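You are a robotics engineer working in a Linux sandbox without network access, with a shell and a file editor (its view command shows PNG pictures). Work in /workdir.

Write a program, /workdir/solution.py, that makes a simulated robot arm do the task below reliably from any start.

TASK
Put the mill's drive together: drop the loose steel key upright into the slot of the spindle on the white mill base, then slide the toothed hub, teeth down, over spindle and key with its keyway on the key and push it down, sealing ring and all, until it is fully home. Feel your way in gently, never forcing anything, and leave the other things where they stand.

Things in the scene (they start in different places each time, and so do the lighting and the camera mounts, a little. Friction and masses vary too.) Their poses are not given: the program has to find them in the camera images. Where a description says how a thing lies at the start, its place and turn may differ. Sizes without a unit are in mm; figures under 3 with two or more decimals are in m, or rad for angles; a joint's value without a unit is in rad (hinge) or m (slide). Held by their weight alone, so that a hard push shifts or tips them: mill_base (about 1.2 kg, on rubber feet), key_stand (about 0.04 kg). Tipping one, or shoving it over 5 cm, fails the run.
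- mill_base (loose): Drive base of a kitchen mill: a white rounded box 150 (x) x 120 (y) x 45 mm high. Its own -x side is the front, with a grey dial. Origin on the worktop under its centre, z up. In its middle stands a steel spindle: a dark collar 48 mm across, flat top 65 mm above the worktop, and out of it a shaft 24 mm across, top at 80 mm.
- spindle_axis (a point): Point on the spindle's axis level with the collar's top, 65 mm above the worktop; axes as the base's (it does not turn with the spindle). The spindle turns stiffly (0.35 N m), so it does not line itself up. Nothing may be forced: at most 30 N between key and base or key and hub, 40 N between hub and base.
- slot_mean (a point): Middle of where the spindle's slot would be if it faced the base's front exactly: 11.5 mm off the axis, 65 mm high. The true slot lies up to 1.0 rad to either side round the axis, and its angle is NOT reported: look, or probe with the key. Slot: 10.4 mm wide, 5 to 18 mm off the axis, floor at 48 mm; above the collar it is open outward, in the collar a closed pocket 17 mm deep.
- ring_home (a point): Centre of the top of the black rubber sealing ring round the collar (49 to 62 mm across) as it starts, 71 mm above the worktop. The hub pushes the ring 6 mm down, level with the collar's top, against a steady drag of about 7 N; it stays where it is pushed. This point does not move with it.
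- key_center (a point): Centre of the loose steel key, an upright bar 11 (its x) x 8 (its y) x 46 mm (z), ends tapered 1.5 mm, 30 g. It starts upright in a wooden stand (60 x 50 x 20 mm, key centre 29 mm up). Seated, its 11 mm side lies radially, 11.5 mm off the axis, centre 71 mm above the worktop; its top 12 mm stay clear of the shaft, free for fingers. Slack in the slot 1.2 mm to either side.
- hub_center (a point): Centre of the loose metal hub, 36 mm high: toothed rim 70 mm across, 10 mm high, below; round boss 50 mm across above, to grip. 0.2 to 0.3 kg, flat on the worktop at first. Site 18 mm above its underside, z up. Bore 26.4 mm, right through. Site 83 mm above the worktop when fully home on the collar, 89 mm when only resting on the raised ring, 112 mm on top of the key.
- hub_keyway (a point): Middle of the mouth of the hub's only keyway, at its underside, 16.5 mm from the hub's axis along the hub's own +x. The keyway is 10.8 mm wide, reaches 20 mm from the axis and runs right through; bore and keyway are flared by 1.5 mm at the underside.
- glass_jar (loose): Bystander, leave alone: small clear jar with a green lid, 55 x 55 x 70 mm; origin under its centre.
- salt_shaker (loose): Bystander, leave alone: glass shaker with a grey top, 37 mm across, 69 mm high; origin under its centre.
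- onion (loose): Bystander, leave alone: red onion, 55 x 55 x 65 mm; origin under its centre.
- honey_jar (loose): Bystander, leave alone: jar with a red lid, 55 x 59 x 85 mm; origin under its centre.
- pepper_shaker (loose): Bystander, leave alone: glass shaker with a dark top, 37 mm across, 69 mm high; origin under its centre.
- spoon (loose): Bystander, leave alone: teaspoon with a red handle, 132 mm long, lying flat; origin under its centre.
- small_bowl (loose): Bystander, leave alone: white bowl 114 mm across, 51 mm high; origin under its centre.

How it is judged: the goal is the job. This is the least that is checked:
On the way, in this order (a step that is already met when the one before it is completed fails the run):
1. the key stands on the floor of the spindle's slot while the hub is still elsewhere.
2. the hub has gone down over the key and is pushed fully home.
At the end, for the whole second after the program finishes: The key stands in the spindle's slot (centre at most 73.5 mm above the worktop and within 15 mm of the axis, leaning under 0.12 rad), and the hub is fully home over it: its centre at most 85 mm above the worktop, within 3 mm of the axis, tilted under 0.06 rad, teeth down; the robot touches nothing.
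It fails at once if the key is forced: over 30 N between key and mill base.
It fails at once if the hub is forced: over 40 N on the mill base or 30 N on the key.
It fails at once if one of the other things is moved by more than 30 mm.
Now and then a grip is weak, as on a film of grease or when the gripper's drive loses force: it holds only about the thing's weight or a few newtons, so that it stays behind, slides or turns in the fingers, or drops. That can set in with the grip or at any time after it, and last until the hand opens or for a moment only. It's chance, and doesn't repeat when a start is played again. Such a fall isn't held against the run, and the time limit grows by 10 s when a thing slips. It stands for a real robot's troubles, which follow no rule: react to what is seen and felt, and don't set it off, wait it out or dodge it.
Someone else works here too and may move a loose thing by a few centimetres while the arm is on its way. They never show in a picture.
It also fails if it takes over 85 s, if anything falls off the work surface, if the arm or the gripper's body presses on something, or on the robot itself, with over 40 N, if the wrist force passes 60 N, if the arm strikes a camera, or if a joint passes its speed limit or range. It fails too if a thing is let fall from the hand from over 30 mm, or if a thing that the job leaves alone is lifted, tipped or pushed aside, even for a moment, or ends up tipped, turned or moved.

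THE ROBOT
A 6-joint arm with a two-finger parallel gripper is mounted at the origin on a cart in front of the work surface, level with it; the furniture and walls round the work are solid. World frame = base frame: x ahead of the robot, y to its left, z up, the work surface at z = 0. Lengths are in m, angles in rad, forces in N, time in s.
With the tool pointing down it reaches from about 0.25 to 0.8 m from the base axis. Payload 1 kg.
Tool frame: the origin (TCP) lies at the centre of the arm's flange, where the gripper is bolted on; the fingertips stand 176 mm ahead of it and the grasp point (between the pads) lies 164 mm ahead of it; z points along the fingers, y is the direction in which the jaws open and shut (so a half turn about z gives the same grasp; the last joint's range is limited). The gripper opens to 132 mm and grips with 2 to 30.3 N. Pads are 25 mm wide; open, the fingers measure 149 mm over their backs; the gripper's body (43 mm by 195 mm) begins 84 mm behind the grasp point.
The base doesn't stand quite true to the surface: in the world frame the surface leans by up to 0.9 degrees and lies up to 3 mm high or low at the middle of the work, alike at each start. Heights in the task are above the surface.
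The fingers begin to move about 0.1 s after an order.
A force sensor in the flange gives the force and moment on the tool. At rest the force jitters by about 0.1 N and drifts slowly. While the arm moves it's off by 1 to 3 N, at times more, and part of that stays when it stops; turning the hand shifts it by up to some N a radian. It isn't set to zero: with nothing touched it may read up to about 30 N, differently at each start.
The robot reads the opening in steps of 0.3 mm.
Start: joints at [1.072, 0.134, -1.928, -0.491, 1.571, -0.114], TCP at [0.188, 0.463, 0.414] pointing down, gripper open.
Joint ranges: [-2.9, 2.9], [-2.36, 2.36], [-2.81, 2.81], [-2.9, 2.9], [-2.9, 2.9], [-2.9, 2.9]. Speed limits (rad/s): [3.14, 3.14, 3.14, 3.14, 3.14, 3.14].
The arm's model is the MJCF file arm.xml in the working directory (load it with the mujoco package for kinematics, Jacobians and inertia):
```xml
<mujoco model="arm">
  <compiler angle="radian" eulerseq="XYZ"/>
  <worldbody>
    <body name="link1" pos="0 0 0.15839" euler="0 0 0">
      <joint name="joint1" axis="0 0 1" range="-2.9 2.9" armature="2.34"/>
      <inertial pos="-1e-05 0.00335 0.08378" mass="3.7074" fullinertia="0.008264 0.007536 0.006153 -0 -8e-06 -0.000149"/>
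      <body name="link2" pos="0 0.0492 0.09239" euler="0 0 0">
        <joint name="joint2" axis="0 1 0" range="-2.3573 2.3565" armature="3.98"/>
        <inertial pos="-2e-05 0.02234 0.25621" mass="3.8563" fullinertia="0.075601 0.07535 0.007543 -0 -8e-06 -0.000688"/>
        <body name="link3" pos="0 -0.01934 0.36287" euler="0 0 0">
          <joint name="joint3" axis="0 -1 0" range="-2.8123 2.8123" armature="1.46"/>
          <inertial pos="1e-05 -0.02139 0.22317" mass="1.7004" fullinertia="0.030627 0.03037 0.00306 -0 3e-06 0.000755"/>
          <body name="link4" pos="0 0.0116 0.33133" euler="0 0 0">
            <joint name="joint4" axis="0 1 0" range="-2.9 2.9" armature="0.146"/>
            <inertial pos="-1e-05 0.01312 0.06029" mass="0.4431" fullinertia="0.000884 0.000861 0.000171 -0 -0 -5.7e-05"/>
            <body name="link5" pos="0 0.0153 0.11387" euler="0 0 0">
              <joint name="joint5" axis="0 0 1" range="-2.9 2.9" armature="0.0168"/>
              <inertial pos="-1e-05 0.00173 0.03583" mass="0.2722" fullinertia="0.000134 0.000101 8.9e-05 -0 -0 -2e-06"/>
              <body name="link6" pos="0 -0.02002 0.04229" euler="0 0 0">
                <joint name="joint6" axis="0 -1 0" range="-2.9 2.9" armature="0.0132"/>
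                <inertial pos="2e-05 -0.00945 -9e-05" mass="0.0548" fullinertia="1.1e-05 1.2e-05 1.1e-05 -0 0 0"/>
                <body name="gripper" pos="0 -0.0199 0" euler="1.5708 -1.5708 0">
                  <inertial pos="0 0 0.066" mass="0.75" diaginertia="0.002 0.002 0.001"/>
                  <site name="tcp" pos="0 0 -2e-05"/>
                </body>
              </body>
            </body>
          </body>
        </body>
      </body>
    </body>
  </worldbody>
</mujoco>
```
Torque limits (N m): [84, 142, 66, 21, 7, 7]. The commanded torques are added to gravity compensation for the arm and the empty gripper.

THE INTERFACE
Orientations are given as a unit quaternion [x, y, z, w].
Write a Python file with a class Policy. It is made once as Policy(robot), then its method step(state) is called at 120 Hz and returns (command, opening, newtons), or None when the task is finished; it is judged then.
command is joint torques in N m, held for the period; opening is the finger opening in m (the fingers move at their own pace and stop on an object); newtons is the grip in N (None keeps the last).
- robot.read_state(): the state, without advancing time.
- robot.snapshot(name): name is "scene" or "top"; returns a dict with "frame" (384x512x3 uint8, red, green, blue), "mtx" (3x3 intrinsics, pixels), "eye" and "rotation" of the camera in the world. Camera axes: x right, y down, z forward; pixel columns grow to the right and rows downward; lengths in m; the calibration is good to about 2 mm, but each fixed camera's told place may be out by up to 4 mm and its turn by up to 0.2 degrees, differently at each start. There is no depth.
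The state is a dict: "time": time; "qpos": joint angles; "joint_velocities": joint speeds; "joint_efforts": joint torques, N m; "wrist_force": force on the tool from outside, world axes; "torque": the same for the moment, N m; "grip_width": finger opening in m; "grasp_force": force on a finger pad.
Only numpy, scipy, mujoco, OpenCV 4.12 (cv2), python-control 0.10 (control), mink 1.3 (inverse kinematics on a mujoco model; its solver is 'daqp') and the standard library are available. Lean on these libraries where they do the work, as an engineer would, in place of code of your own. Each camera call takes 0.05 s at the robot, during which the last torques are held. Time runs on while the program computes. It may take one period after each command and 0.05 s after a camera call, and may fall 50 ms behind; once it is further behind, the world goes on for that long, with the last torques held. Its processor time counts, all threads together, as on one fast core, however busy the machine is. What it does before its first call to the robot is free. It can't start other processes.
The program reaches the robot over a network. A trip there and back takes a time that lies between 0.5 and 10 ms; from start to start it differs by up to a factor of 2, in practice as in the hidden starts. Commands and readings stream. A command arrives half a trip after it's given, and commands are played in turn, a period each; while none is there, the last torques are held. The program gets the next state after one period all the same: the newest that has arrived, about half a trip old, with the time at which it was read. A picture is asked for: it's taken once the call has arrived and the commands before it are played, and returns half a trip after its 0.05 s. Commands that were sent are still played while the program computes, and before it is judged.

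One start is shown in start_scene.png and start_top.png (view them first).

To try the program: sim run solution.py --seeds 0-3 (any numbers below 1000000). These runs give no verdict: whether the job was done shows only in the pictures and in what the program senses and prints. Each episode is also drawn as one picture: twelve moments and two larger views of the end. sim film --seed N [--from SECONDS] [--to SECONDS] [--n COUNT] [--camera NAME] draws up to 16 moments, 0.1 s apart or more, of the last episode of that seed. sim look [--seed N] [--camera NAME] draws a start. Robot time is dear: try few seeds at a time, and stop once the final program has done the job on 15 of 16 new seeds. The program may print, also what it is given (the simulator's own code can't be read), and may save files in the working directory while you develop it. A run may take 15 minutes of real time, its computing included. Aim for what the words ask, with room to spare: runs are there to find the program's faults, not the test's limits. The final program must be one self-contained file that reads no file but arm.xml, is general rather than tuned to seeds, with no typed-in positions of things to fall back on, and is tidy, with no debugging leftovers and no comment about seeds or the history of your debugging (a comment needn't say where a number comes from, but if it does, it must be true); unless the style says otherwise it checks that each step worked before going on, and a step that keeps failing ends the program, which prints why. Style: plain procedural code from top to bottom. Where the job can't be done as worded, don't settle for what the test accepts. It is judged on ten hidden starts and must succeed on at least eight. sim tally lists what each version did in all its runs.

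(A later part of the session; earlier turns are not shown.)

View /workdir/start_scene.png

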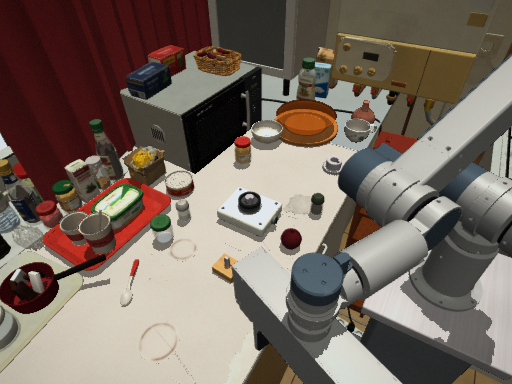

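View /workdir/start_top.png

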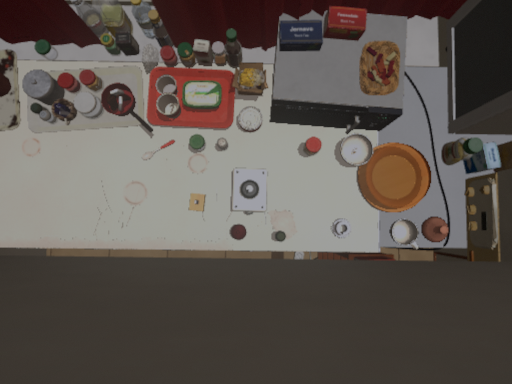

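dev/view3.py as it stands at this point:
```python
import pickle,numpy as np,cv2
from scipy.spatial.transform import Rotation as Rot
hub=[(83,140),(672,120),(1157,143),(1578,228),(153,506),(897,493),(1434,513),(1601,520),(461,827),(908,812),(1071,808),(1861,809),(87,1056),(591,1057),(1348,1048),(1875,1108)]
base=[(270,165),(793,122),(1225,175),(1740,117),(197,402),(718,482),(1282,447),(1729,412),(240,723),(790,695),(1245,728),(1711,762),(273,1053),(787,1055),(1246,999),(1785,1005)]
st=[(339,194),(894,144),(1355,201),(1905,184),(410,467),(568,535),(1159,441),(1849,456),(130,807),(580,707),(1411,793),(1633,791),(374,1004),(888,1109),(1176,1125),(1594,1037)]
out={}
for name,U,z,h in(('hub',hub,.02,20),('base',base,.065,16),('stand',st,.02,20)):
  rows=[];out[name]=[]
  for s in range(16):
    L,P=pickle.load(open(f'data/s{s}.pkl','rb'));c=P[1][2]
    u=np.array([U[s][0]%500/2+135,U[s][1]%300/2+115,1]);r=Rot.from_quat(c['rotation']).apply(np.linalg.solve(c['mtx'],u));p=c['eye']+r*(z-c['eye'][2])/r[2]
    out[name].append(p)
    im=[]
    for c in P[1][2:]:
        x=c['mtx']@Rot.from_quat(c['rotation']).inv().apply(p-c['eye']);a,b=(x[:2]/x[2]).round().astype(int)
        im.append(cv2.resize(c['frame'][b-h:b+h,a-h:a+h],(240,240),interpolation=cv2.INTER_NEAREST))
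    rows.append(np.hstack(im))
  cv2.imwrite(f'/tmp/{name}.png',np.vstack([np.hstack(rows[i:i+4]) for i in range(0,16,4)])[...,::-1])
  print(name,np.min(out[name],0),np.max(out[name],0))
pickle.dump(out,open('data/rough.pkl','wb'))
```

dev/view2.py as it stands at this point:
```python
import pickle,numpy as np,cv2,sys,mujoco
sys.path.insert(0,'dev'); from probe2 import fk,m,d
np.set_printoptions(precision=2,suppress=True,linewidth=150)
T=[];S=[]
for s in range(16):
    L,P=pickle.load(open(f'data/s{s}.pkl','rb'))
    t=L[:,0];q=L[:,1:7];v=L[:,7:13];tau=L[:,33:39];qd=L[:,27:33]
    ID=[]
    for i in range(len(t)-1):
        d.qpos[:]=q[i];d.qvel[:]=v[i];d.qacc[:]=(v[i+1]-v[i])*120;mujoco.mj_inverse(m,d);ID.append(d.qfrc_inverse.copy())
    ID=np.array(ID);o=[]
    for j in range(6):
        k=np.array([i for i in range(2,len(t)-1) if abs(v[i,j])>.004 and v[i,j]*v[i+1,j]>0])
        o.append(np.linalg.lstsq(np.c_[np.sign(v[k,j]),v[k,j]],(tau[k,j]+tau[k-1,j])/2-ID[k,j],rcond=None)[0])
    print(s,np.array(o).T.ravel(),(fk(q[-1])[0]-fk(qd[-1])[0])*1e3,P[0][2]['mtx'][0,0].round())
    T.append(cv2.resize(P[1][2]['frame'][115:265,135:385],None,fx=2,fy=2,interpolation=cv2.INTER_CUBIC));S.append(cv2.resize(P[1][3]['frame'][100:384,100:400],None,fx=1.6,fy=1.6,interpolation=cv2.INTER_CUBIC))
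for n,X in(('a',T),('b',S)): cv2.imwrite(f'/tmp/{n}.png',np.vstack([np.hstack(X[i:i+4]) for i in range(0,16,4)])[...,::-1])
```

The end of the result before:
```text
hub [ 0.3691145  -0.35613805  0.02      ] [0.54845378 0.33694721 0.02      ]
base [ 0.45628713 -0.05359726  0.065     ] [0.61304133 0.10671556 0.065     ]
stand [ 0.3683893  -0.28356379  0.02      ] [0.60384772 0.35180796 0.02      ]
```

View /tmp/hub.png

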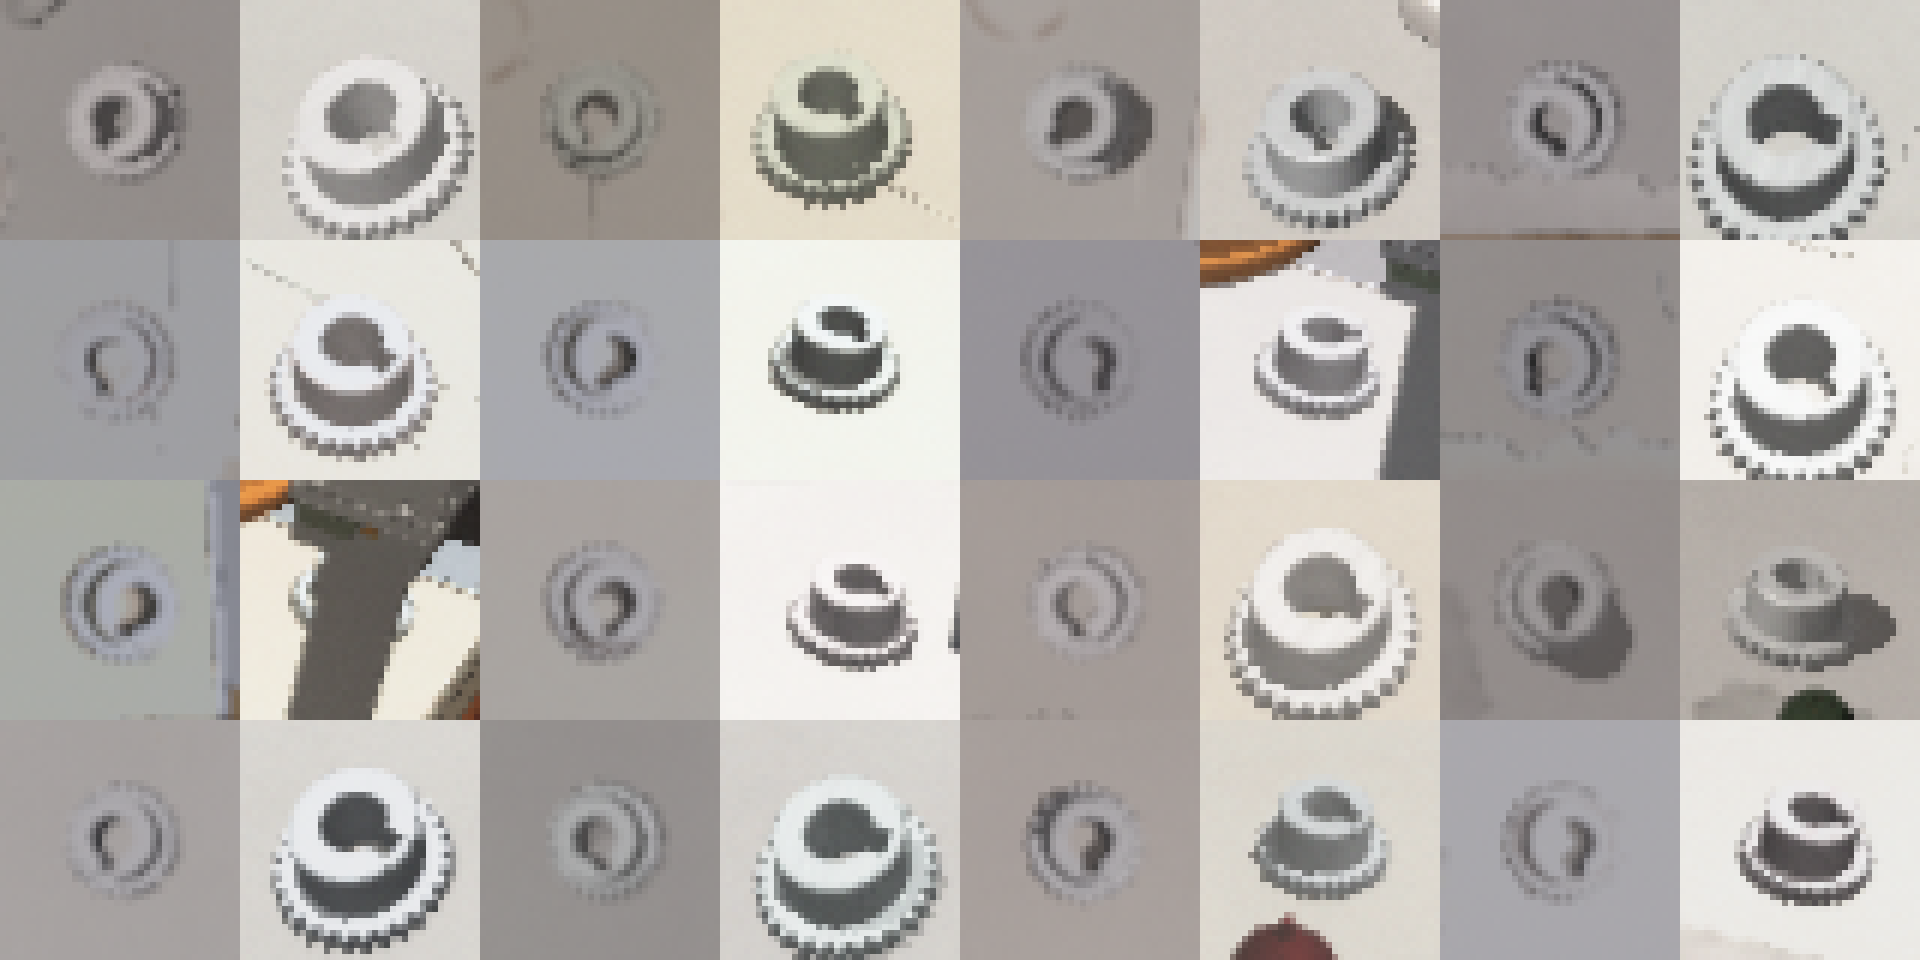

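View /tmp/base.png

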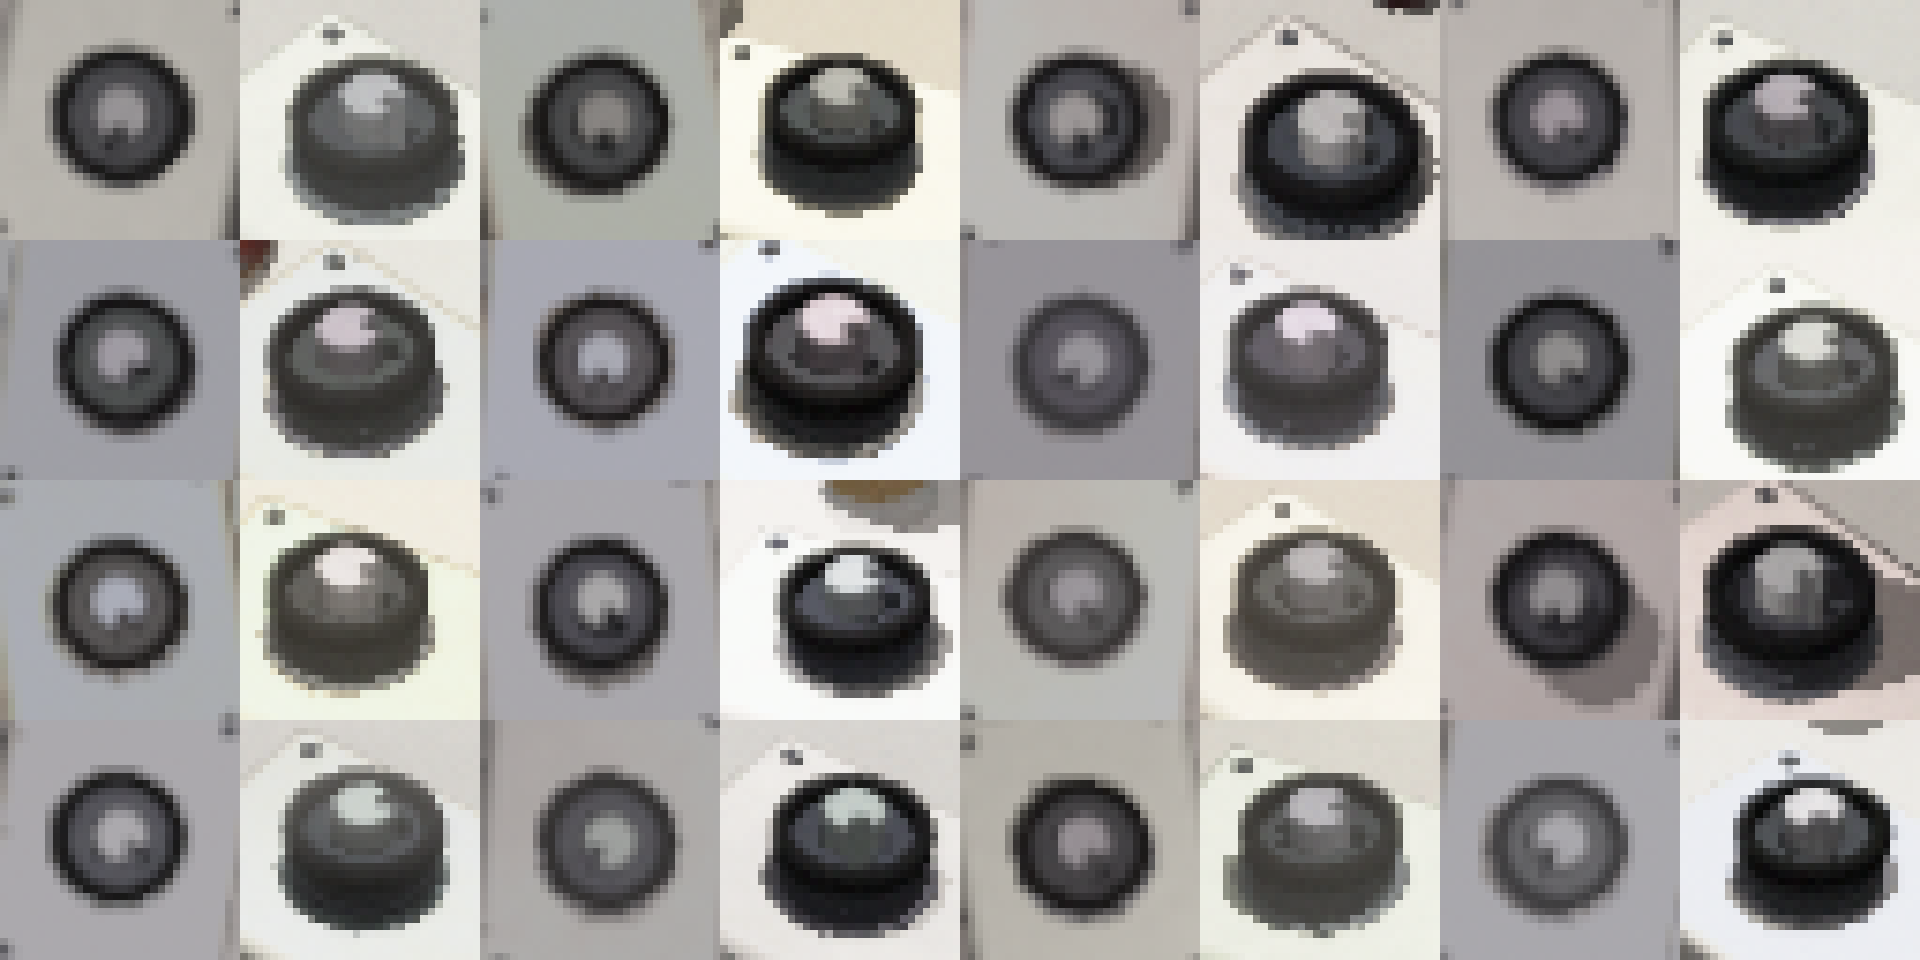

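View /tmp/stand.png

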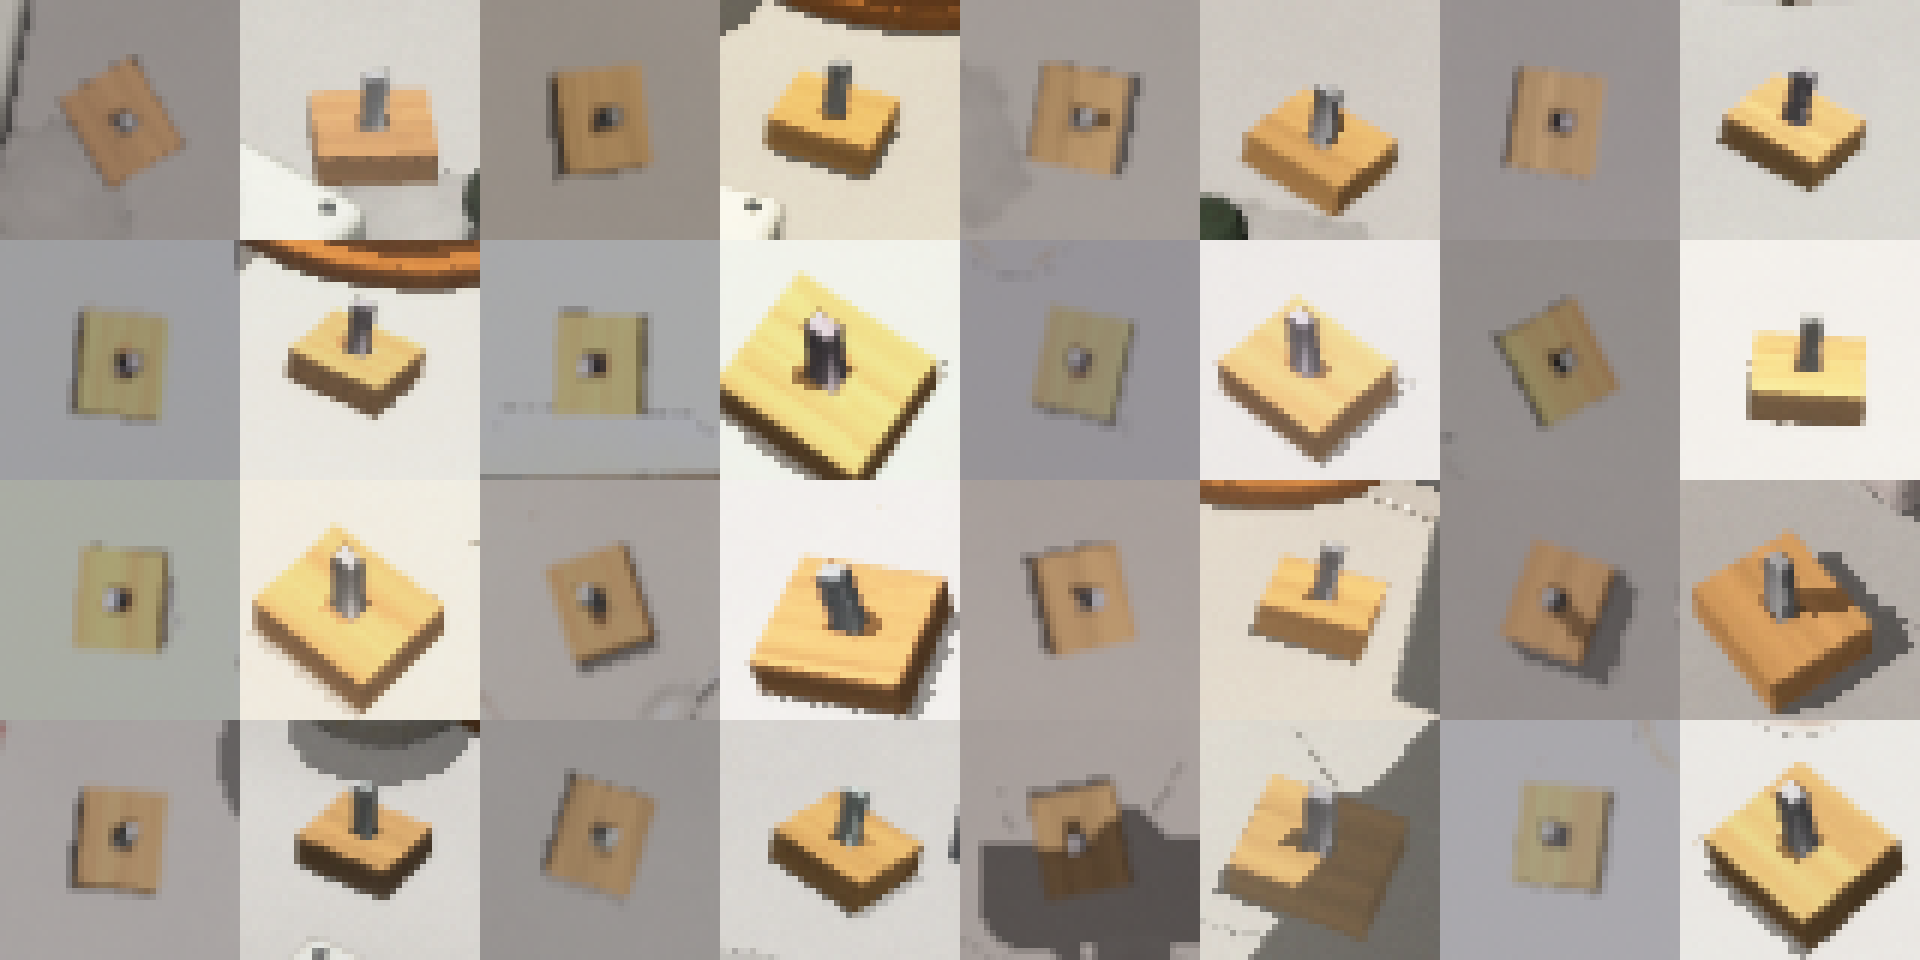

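```bash
cd /workdir; cat > dev/vis.py <<'E'
from types import SimpleNamespace
import cv2
import numpy as np
from scipy.optimize import least_squares
from scipy.spatial.transform import Rotation
MM = 1e-3

def make_view(shot):
    image = shot["frame"].astype(np.float32)
    to_pixel = shot["mtx"] @ Rotation.from_quat(shot["rotation"]).as_matrix().T
    return SimpleNamespace(image=image, eye=np.array(shot["eye"]), to_pixel=to_pixel,
                           to_ray=np.linalg.inv(to_pixel), focal=shot["mtx"][0, 0])

def project(view, xy, z):
    xy = np.asarray(xy)
    h = (np.stack([xy.real, xy.imag, np.broadcast_to(z, xy.shape)], -1) - view.eye) @ view.to_pixel.T
    return h[..., :2] / h[..., 2:]

def cut_patch(view, xy, radius, z0, z1):
    rim = xy + radius * np.exp(1j * np.linspace(0, 2 * np.pi, 24))
    outline = np.vstack([project(view, rim, z0), project(view, rim, z1)])
    mask = np.zeros(view.image.shape[:2], np.uint8)
    cv2.fillConvexPoly(mask, cv2.convexHull(outline.round().astype(np.int32)), 1)
    v, u = np.nonzero(mask)
    rays = np.c_[u, v, np.ones(len(u))] @ view.to_ray.T
    slope = (rays[:, 0] + 1j * rays[:, 1]) / rays[:, 2]
    foot = complex(*view.eye[:2]) - slope * view.eye[2]
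    pixel = np.linalg.norm(view.eye - [xy.real, xy.imag, z1]) / view.focal
    return SimpleNamespace(u=u, v=v, colour=view.image[v, u], foot=foot, slope=slope, pixel=pixel)

def post(p, s, radius, z0, z1):
    z = np.clip(-(p * np.conj(s)).real / (np.abs(s) ** 2 + 1e-12), z0, z1)
    return np.abs(p + s * z) - radius

def rect(p, hx, hy):
    return np.maximum(np.abs(p.real) - hx, np.abs(p.imag) - hy)

def block(p, s, hx, hy, z0, z1):
    mid, half = p + s * (z0 + z1) / 2, (z1 - z0) / 2
    sx, sy = np.abs(s.real), np.abs(s.imag)
    across = (np.abs((mid * np.conj(s)).imag) - hx * sy - hy * sx) / (np.abs(s) + 1e-12)
    return np.maximum(rect(mid, hx + half * sx, hy + half * sy), across)

def facing(p, s, radius):
    d = s / (np.abs(s) + 1e-12)
    side = np.clip((p * np.conj(d)).imag / radius, -1, 1)
    return [side, np.sqrt(1 - side ** 2)]

G=dict(ring_r=31,ring_top=70,ring_low=60,ped=31,rim=33.3,rim_in=31,ring_in=24.5,soft=.9)
def spindle_layers(p, s, light):
    slot = lambda z: rect(p + s * z - 11.5, 6.5, 5.2)
    collar = np.maximum(np.abs(p + s * G['ring_top']) - G['ring_in'], np.abs(p + s * 65) - 24)
    shaft_top = np.abs(p + s * 80) - 12
    shaft = post(p, s, 12, 65, 80)
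    return [(post(p + s * 45, light, 31, 0, 25), .9, []),
            (post(p, s, G['ped'], 45, 60), .2, facing(p, s, 31)),
            (post(p, s, G['ring_r'], G['ring_low'], G['ring_top']), .1, []),
            (collar, .35, []),
            (np.maximum(collar, post(p + s * 65, light, 12, 0, 15)), .35, []),
            (np.maximum(collar, slot(65)), .25, []),
            (shaft, .4, facing(p, s, 12)),
            (np.maximum(shaft, np.minimum(slot(80), slot(73))), .4, []),
            (np.maximum(shaft_top, -slot(80)), .8, [])]

def stand_layers(p, s, light):
    top = rect(p + s * 20, 30, 25)
    edge = p + s * 20
    end = 0.5 + 0.5 * np.tanh((np.abs(edge.real) - 30) / (np.abs(s.real) + .01) - (np.abs(edge.imag) - 25) / (np.abs(s.imag) + .01))
    return [(block(p, light, 30, 25, 0, 20), .9, []),
            (block(p, s, 30, 25, 0, 20), .3, [end]),
            (top, .5, []),
            (np.maximum(top, block(p + s * 20, light, 5.5, 4, 0, 32)), .5, []),
            (rect(p + s * 20, 6.5, 5), .3, []),
            (block(p, s, 5.5, 4, 20, 50), .5, facing(p, s, 6)),
            (rect(p + s * 52, 4.5, 3), .9, [])]

def hub_layers(p, s, light):
    hole = lambda q: np.minimum(np.abs(q) - 13.2, rect(q - 10, 10, 5.4))
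    rim = np.abs(p + s * 10)
    mouth = hole(p + s * 36)
    floor = np.maximum(mouth, hole(p))
    return [(np.minimum(post(p, light, G['rim'], 0, 10), post(p, light, 25, 0, 36)), .95, []),
            (post(p, s, G['rim'], 0, 10), .55, facing(p, s, 35)),
            (rim - 35, .85, []),
            (rim - G['rim_in'], 1, []),
            (np.maximum(rim - G['rim'], post(p + s * 10, light, 25, 0, 26)), .95, []),
            (post(p, s, 25, 10, 36), .5, facing(p, s, 25)),
            (np.abs(p + s * 36) - 25, 1, []),
            (mouth, .5, facing(p, s, 14)[:1]),
            (floor, .9, []),
            (np.maximum(floor, hole(p + light * 36)), 1, [])]

SPINDLE = SimpleNamespace(layers=spindle_layers, radius=37 * MM, low=45 * MM, high=80 * MM)
STAND = SimpleNamespace(layers=stand_layers, radius=45 * MM, low=0, high=30 * MM)
HUB = SimpleNamespace(layers=hub_layers, radius=41 * MM, low=0, high=30 * MM)

def paint(thing, patch, xy, yaw, light):
    turn = np.exp(-1j * yaw)
    layers = thing.layers((patch.foot - xy) * turn / MM, patch.slope * turn, light * turn)
    outline = np.minimum.accumulate([layer[0] for layer in layers[::-1]])[::-1]
    cover = 0.5 - 0.5 * np.tanh(outline * (MM / (G['soft']*.8 * patch.pixel)))
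    share = -np.diff(cover, axis=0, prepend=1, append=0)
    shading = [part * shade for part, layer in zip(share[1:], layers) for shade in layer[2]]
    return np.vstack([share, *shading]).T, np.array([1] + [layer[1] for layer in layers])

def misfit(thing, patch, xy, yaw, light):
    basis, _ = paint(thing, patch, xy, yaw, light)
    colour = patch.colour - patch.colour.mean(0)
    colours = np.linalg.solve(basis.T @ basis + 0.02 * np.eye(basis.shape[1]), basis.T @ colour)
    return (colour - basis @ colours) / np.linalg.norm(colour)

def fit1(thing,view,xy,yaws):
    patch=cut_patch(view,xy,thing.radius,thing.low,thing.high)
    f=lambda x:misfit(thing,patch,complex(x[0],x[1])*MM+xy,x[2]/10,complex(x[3],x[4])/20).ravel()
    x=np.array([0,0,yaws[0]*10,1,1.])
    def best(cands): return min(cands,key=lambda c:(f(c)**2).sum())
    x=best([np.r_[a,b,x[2:]] for a in range(-9,10,3) for b in range(-9,10,3)])
    for it in range(2):
        x=best([np.r_[x[:2],y*10,x[3:]] for y in yaws]+[x])
        x=best([np.r_[x[:3],r*np.cos(a),r*np.sin(a)] for r in (4,14) for a in np.arange(6)*1.047]+[x])
        r=least_squares(f,x,method='lm',max_nfev=60,xtol=1e-3,ftol=1e-3);x=r.x
    return complex(x[0],x[1])*MM+xy,x[2]/10,complex(x[3],x[4])/20,2*r.cost,patch,r.fun
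E
cat > dev/t1.py <<'E'
import os;os.environ['OPENBLAS_NUM_THREADS']='1'
import sys,pickle,time;sys.path.insert(0,'dev')
from vis import *
R=pickle.load(open('data/rough.pkl','rb'));out={}
for name,thing in(('base',SPINDLE),('stand',STAND),('hub',HUB)):
  rows=[];print(name)
  for s in range(16):
    L,P=pickle.load(open(f'data/s{s}.pkl','rb'));xy=complex(*R[name][s][:2]);o=[];im=[];t=time.time()
    for c in P[0 if (s,name)in((8,'hub'),) else 1][2:]:
        v=make_view(c);r=fit1(thing,v,xy,np.arange(18)*2*np.pi/18);o.append(r)
        p=r[4];a=np.zeros((2,64,64,3));u,w=p.u-p.u.min(),p.v-p.v.min()
        a[0,w,u]=p.colour;a[1,w,u]=p.colour-r[5].reshape(-1,3)*np.linalg.norm(p.colour-p.colour.mean(0))
        n=max(u.max(),w.max())+1
        im+=[cv2.resize(np.clip(x[:n,:n],0,255).astype(np.uint8),(160,160),interpolation=cv2.INTER_NEAREST) for x in a]
    rows.append(np.hstack(im));out[name,s]=[r[:3] for r in o]
    d=(o[1][0]-o[0][0])*1e3;per=np.pi if name=='stand' else 2*np.pi
    print(s,'d %5.1f %5.1f  yaw %.2f %.2f dy %5.2f light'%(d.real,d.imag,o[0][1]%per,o[1][1]%per,(o[1][1]-o[0][1]+per/2)%per-per/2),np.round([o[0][2],o[1][2]],2),'res %.3f %.3f t %.2f'%(o[0][3],o[1][3],time.time()-t))
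  rows+=[rows[0]*0]*2
  cv2.imwrite(f'/tmp/{name}.png',np.vstack([np.hstack(rows[i:i+3]) for i in range(0,18,3)])[...,::-1])
pickle.dump(out,open('data/fit.pkl','wb'))
E
python dev/t1.py
```

View /tmp/hub.png

View /tmp/base.png

```text
base
0 d  -6.1  -1.5  yaw 2.79 3.09 dy  0.31 light [-0.06-0.12j  0.24+0.06j] res 0.024 0.057 t 0.21
1 d   6.0  -5.4  yaw 3.20 3.04 dy -0.16 light [0.07-0.15j 0.15-0.2j ] res 0.016 0.037 t 0.18
2 d  -5.6   5.6  yaw 3.32 3.45 dy  0.13 light [0.02+0.47j 0.06+0.49j] res 0.020 0.052 t 0.25
3 d   4.5   0.4  yaw 3.42 3.48 dy  0.06 light [0.07+0.01j 0.1 -0.13j] res 0.018 0.030 t 0.24
4 d   7.1  -2.7  yaw 3.85 3.94 dy  0.09 light [-0.22-0.13j  0.13-0.07j] res 0.023 0.029 t 0.21
5 d   5.0  -1.8  yaw 2.93 3.03 dy  0.10 light [-0.08-0.01j -0.06-0.14j] res 0.021 0.025 t 0.14
6 d   5.0  -3.6  yaw 2.50 2.50 dy  0.00 light [0.11-0.j   0.18-0.12j] res 0.014 0.027 t 0.14
7 d  -3.4  -0.2  yaw 3.77 3.76 dy -0.01 light [-0.03-0.1j   0.05-0.09j] res 0.018 0.043 t 0.12
8 d   7.6  -3.3  yaw 3.31 3.40 dy  0.09 light [0.06+0.03j 0.08-0.18j] res 0.022 0.029 t 0.18
9 d  -5.2  -2.3  yaw 3.62 3.78 dy  0.15 light [0.2 +0.04j 0.28-0.05j] res 0.019 0.065 t 0.17
10 d   2.0  -5.2  yaw 3.76 3.58 dy -0.19 light [-0.07+0.13j -0.04-0.17j] res 0.025 0.043 t 0.16
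11 d   3.7   0.2  yaw 2.87 2.87 dy  0.01 light [0.56+0.53j 0.65+0.63j] res 0.018 0.064 t 0.12
12 d   2.0  -8.1  yaw 3.90 3.82 dy -0.08 light [0.02-0.07j 0.06-0.12j] res 0.015 0.036 t 0.11
13 d  -2.3  -5.3  yaw 2.42 2.28 dy -0.14 light [0.17+0.06j 0.1 -0.15j] res 0.028 0.043 t 0.15
14 d   5.1  -5.1  yaw 3.55 3.74 dy  0.18 light [-0.24-0.16j -0.21-0.2j ] res 0.022 0.047 t 0.15
15 d  -1.2  -5.5  yaw 2.40 2.42 dy  0.02 light [0.03-0.15j 0.01-0.18j] res 0.019 0.035 t 0.11
stand
0 d  -6.1  -3.6  yaw 0.53 0.54 dy  0.01 light [0.72-0.62j 0.63-0.75j] res 0.074 0.060 t 0.17
1 d   6.0  -5.9  yaw 0.08 0.09 dy  0.02 light [0.08-0.11j 0.11-0.13j] res 0.038 0.026 t 0.12
2 d  -2.6   9.3  yaw 1.34 2.93 dy -1.55 light [-0.4+0.18j  0.1+0.21j] res 0.403 0.048 t 0.13
3 d   4.4  -3.6  yaw 2.98 2.98 dy -0.01 light [ 0.09+0.09j -0.19+0.03j] res 0.050 0.020 t 0.13
4 d   8.8 -10.2  yaw 3.01 3.02 dy  0.01 light [-0.25+0.07j -0.36+0.78j] res 0.033 0.024 t 0.12
5 d   2.6   1.5  yaw 3.11 3.12 dy  0.01 light [-0.13-0.16j -0.1 -0.14j] res 0.045 0.036 t 0.15
6 d   6.4  -0.5  yaw 2.92 2.95 dy  0.04 light [-0.12+0.09j  0.17+0.02j] res 0.082 0.024 t 0.16
7 d  -4.0  -1.7  yaw 0.46 0.46 dy  0.00 light [-0.11+0.18j -0.26+0.44j] res 0.051 0.024 t 0.20
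8 d   4.2   0.6  yaw 3.07 3.03 dy -0.04 light [-0.08+0.16j  0.08+0.15j] res 0.050 0.025 t 0.21
9 d  -8.6   1.4  yaw 0.33 0.33 dy  0.00 light [0.26+0.05j 0.25+0.05j] res 0.020 0.027 t 0.20
10 d   1.4  -7.8  yaw 0.17 0.17 dy -0.00 light [-0.12-0.18j -0.08-0.2j ] res 0.037 0.024 t 0.14
11 d   2.6   1.0  yaw 2.83 2.82 dy -0.01 light [0.66+0.66j 0.7 +0.7j ] res 0.035 0.051 t 0.18
12 d   3.1 -10.4  yaw 3.05 3.06 dy  0.00 light [-0.01-0.08j  0.27+0.6j ] res 0.038 0.031 t 0.11
13 d  -3.4  -6.1  yaw 2.81 2.81 dy -0.00 light [0.23+0.02j 0.  -0.07j] res 0.048 0.026 t 0.10
14 d   4.5   6.1  yaw 1.80 1.66 dy -0.14 light [ 0.85 -2.48j 50.44-79.06j] res 0.272 0.397 t 0.29
15 d  -2.0  -3.2  yaw 3.04 3.02 dy -0.01 light [ 0.02+0.09j -0.01-0.17j] res 0.028 0.030 t 0.18
hub
0 d  -8.0  -1.2  yaw 2.74 2.79 dy  0.04 light [-0.01+0.21j -0.03+0.21j] res 0.086 0.110 t 0.15
1 d   3.5  -3.1  yaw 2.92 2.94 dy  0.02 light [0.15-0.16j 0.13-0.14j] res 0.136 0.080 t 0.13
2 d  -1.2  16.2  yaw 6.13 2.37 dy  2.52 light [-0.17+0.33j  0.04+0.53j] res 0.347 0.111 t 0.18
3 d   0.3   5.4  yaw 3.51 3.46 dy -0.05 light [-0.04+0.13j  0.02-0.01j] res 0.123 0.112 t 0.27
4 d   2.8  -1.3  yaw 3.09 3.03 dy -0.06 light [-0.03-0.77j -0.4 +0.16j] res 0.122 0.080 t 0.23
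5 d   8.0  -7.8  yaw 2.66 2.71 dy  0.05 light [-0.11-0.15j -0.12-0.18j] res 0.068 0.059 t 0.18
6 d   5.1  -6.3  yaw 3.42 3.53 dy  0.11 light [0.19+0.04j 0.15-0.03j] res 0.067 0.077 t 0.15
7 d  -4.6   3.0  yaw 2.66 2.66 dy -0.00 light [-0.02+0.17j  0.07+0.21j] res 0.137 0.100 t 0.21
8 d  -9.0  -5.7  yaw 2.57 5.93 dy -2.92 light [-0.  -0.17j -0.93-3.46j] res 0.070 0.390 t 0.19
9 d  -6.0  -2.8  yaw 2.88 2.99 dy  0.11 light [0.27+0.01j 0.18+0.01j] res 0.081 0.065 t 0.15
10 d  -1.5   1.0  yaw 3.29 3.25 dy -0.04 light [-0.11-0.18j -0.11-0.13j] res 0.106 0.112 t 0.20
11 d  16.3  10.1  yaw 6.07 3.16 dy -2.91 light [0.37+0.06j 0.69+0.63j] res 0.270 0.099 t 0.21
12 d  -1.8  -2.5  yaw 3.08 3.08 dy  0.00 light [ 0.1 +0.12j -0.22-0.03j] res 0.082 0.086 t 0.20
13 d  -4.3   0.6  yaw 3.50 3.44 dy -0.05 light [0.03+0.19j 0.16+0.27j] res 0.122 0.088 t 0.21
14 d   0.1 -18.3  yaw 5.65 3.09 dy -2.56 light [-0.28-0.54j -0.24-0.15j] res 0.409 0.063 t 0.17
15 d  -1.7  -4.6  yaw 3.20 3.29 dy  0.09 light [-0.03-0.21j -0.03-0.16j] res 0.076 0.042 t 0.15
```

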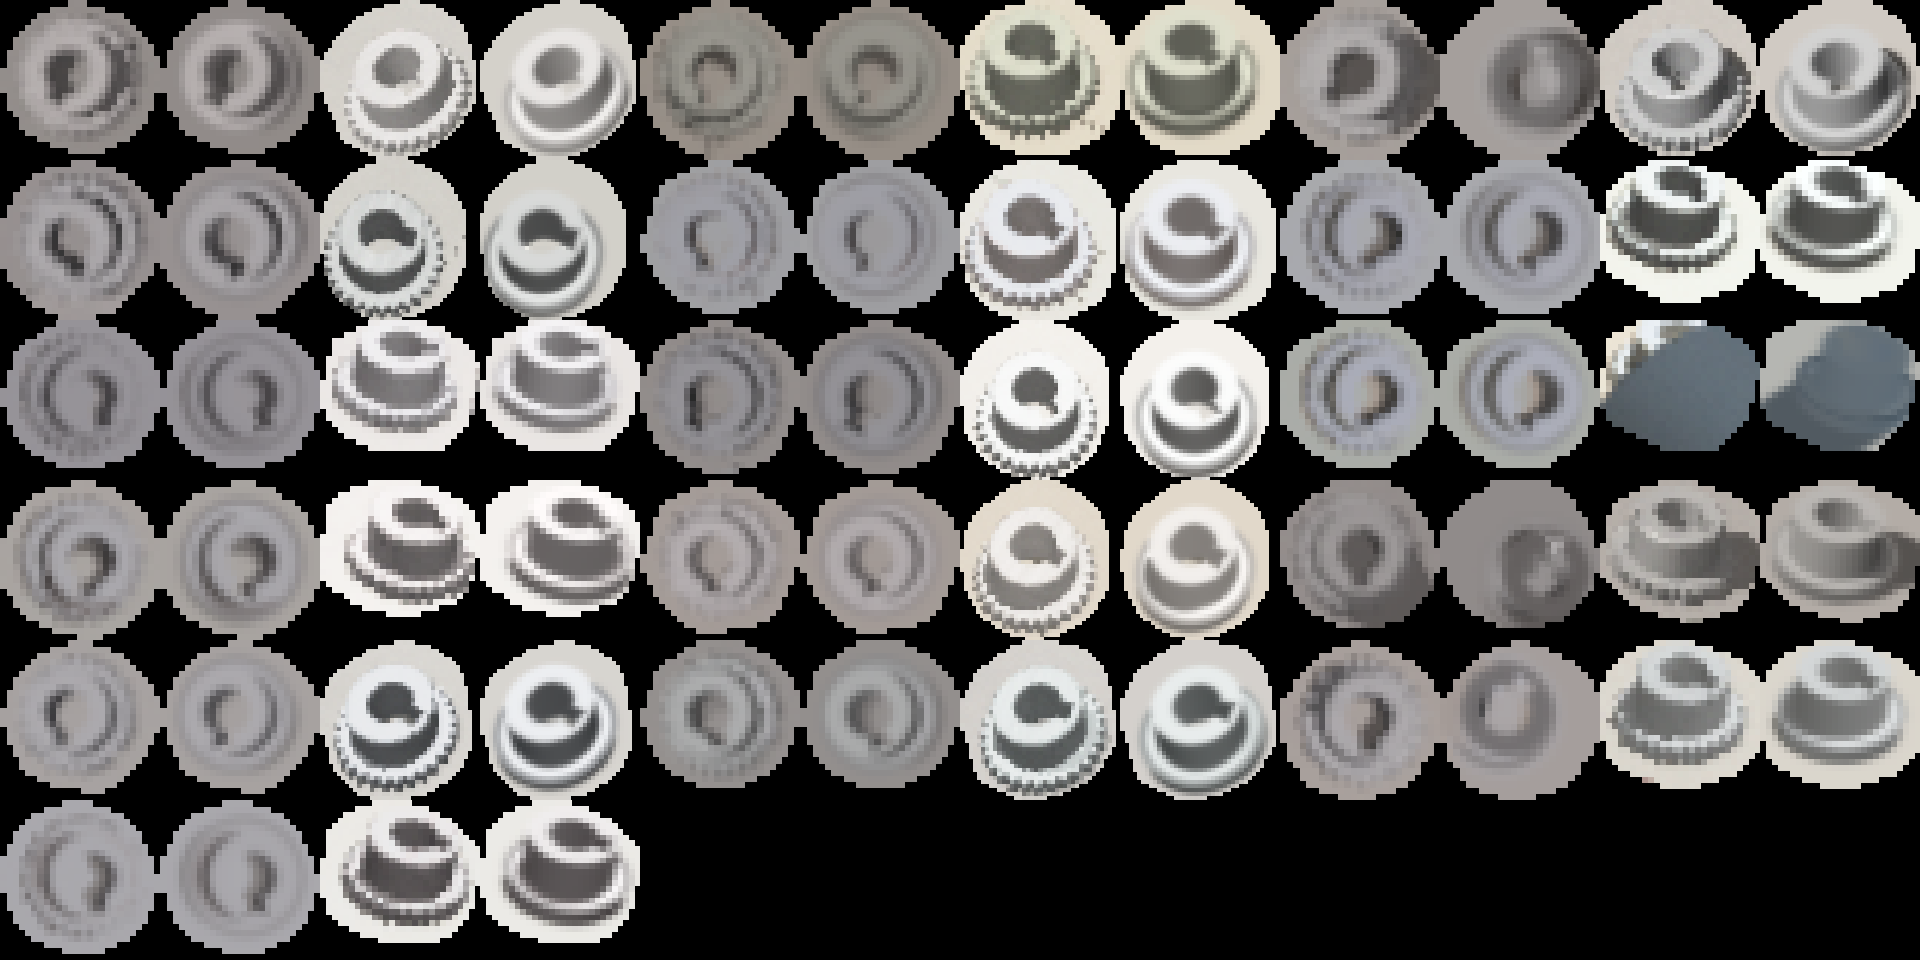

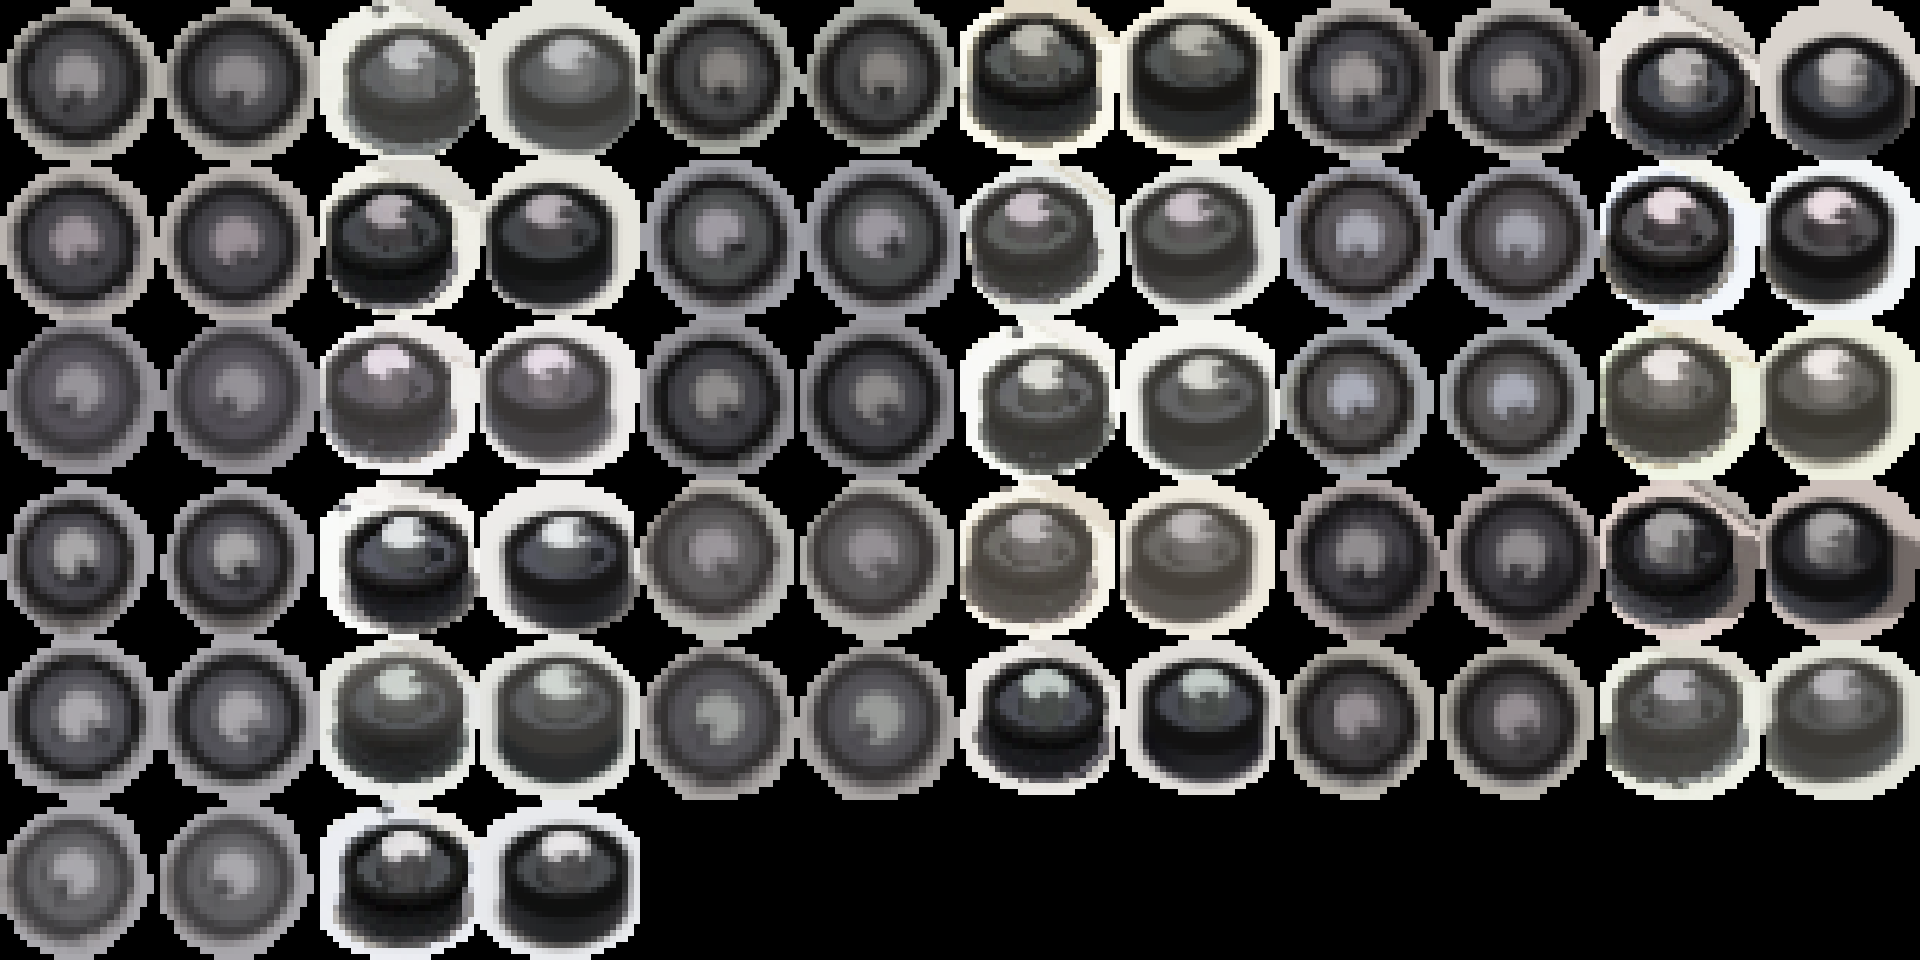

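```bash
cd /workdir; cat > dev/t2.py <<'E'
import os;os.environ['OPENBLAS_NUM_THREADS']='1'
import sys,pickle,time;sys.path.insert(0,'dev')
from vis import *
np.set_printoptions(precision=2,suppress=True,linewidth=170)
F=pickle.load(open('data/fit.pkl','rb'))
V=[[make_view(c) for c in pickle.load(open(f'data/s{s}.pkl','rb'))[1][1][2:]] for s in range(16)]
def refine(thing,p,xy,yaw,l):
    f=lambda x:misfit(thing,p,complex(x[0],x[1])*MM+xy,x[2]/10,complex(x[3],x[4])/20).ravel()
    r=least_squares(f,[0,0,yaw*10,l.real*20,l.imag*20],method='lm',max_nfev=60,xtol=1e-3,ftol=1e-4);x=r.x
    return complex(x[0],x[1])*MM+xy,x[2]/10,complex(x[3],x[4])/20,r.fun
G0=dict(G)
for name,thing,keys,seeds in(('base',SPINDLE,['ring_r','ring_top','ring_low','ped','ring_in','soft'],range(16)),('hub',HUB,['rim','rim_in','soft'],[0,1,3,4,5,6,7,9,10,12,13,15])):
  for k in (0,1):
    G.update(G0)
    X=[list(F[name,s][k]) for s in seeds];P=[cut_patch(V[s][k],x[0],thing.radius,thing.low,thing.high) for s,x in zip(seeds,X)]
    for it in range(3):
        def f(g):
            G.update(zip(keys,g));return np.concatenate([misfit(thing,p,*x[:3]).ravel() for p,x in zip(P,X)])
        r=least_squares(f,[G[q] for q in keys],max_nfev=10);f(r.x)
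        X=[refine(thing,p,*x[:3]) for p,x in zip(P,X)]
    print(name,k,dict(zip(keys,r.x.round(2))),2*r.cost/len(X));print(np.array([x[1]%(2*np.pi) for x in X]))
    if name=='base':
      for rad,lo,hi in((21,65,75),(18,66,80),(15,78,80)):
        Y=[refine(thing,cut_patch(V[s][k],x[0],rad*MM,lo*MM,hi*MM),*x[:3]) for s,x in zip(seeds,X)]
        print(np.array([x[1]%(2*np.pi) for x in Y]),rad,np.mean([(y[0]-x[0])*1e3 for x,y in zip(X,Y)]).round(2),np.std([(y[0]-x[0])*1e3 for x,y in zip(X,Y)]).round(2))
E
python dev/t2.py
```

```text
base 0 {'ring_r': np.float64(29.98), 'ring_top': np.float64(73.77), 'ring_low': np.float64(64.17), 'ped': np.float64(31.91), 'ring_in': np.float64(24.55), 'soft': np.float64(0.93)} 0.017154491978394148
[2.81 3.17 3.32 3.41 3.85 2.94 2.5  3.76 3.35 3.6  3.68 2.89 3.94 2.37 3.56 2.4 ]
[2.93 3.17 3.33 3.42 3.87 2.99 2.53 3.71 3.4  3.58 3.67 3.01 3.92 2.25 3.61 2.34] 21 (0.3+0.26j) 0.56
[2.99 3.17 3.36 3.42 3.89 3.   2.53 3.71 3.39 3.61 3.61 3.01 3.91 2.4  3.6  2.35] 18 (0.4+0.29j) 0.7
[2.94 3.17 3.37 3.42 3.89 3.11 2.53 3.71 3.39 3.6  3.59 3.01 3.9  2.24 3.59 2.37] 15 (0.47+0.26j) 0.67
base 1 {'ring_r': np.float64(30.37), 'ring_top': np.float64(71.22), 'ring_low': np.float64(57.86), 'ped': np.float64(31.43), 'ring_in': np.float64(24.81), 'soft': np.float64(0.89)} 0.043204203572742364
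[3.12 3.09 3.47 3.51 3.99 3.04 2.52 3.79 3.42 3.82 3.62 2.89 3.86 2.29 3.77 2.42]
[3.12 3.1  3.43 3.52 3.99 3.03 2.56 3.79 3.44 3.81 3.61 2.89 3.89 2.29 3.7  2.42] 21 (-0.04+0.04j) 0.24
[3.12 3.12 3.44 3.52 3.99 3.03 2.56 3.78 3.43 3.82 3.61 2.9  3.91 2.29 3.7  2.42] 18 (-0.07+0.05j) 0.25
[3.09 3.09 3.43 3.48 4.   2.99 2.56 3.82 3.41 3.84 3.61 2.91 3.93 2.29 3.76 2.42] 15 (0.03-0.02j) 0.29
hub 0 {'rim': np.float64(35.0), 'rim_in': np.float64(30.78), 'soft': np.float64(0.84)} 0.08717112085401545
[2.74 2.93 3.5  3.1  2.67 3.41 2.66 2.88 3.29 3.08 3.49 3.22]
hub 1 {'rim': np.float64(33.98), 'rim_in': np.float64(32.2), 'soft': np.float64(0.69)} 0.07676403336825975
[2.78 2.94 3.46 3.02 2.71 3.53 2.66 2.98 3.24 3.08 3.44 3.28]
```

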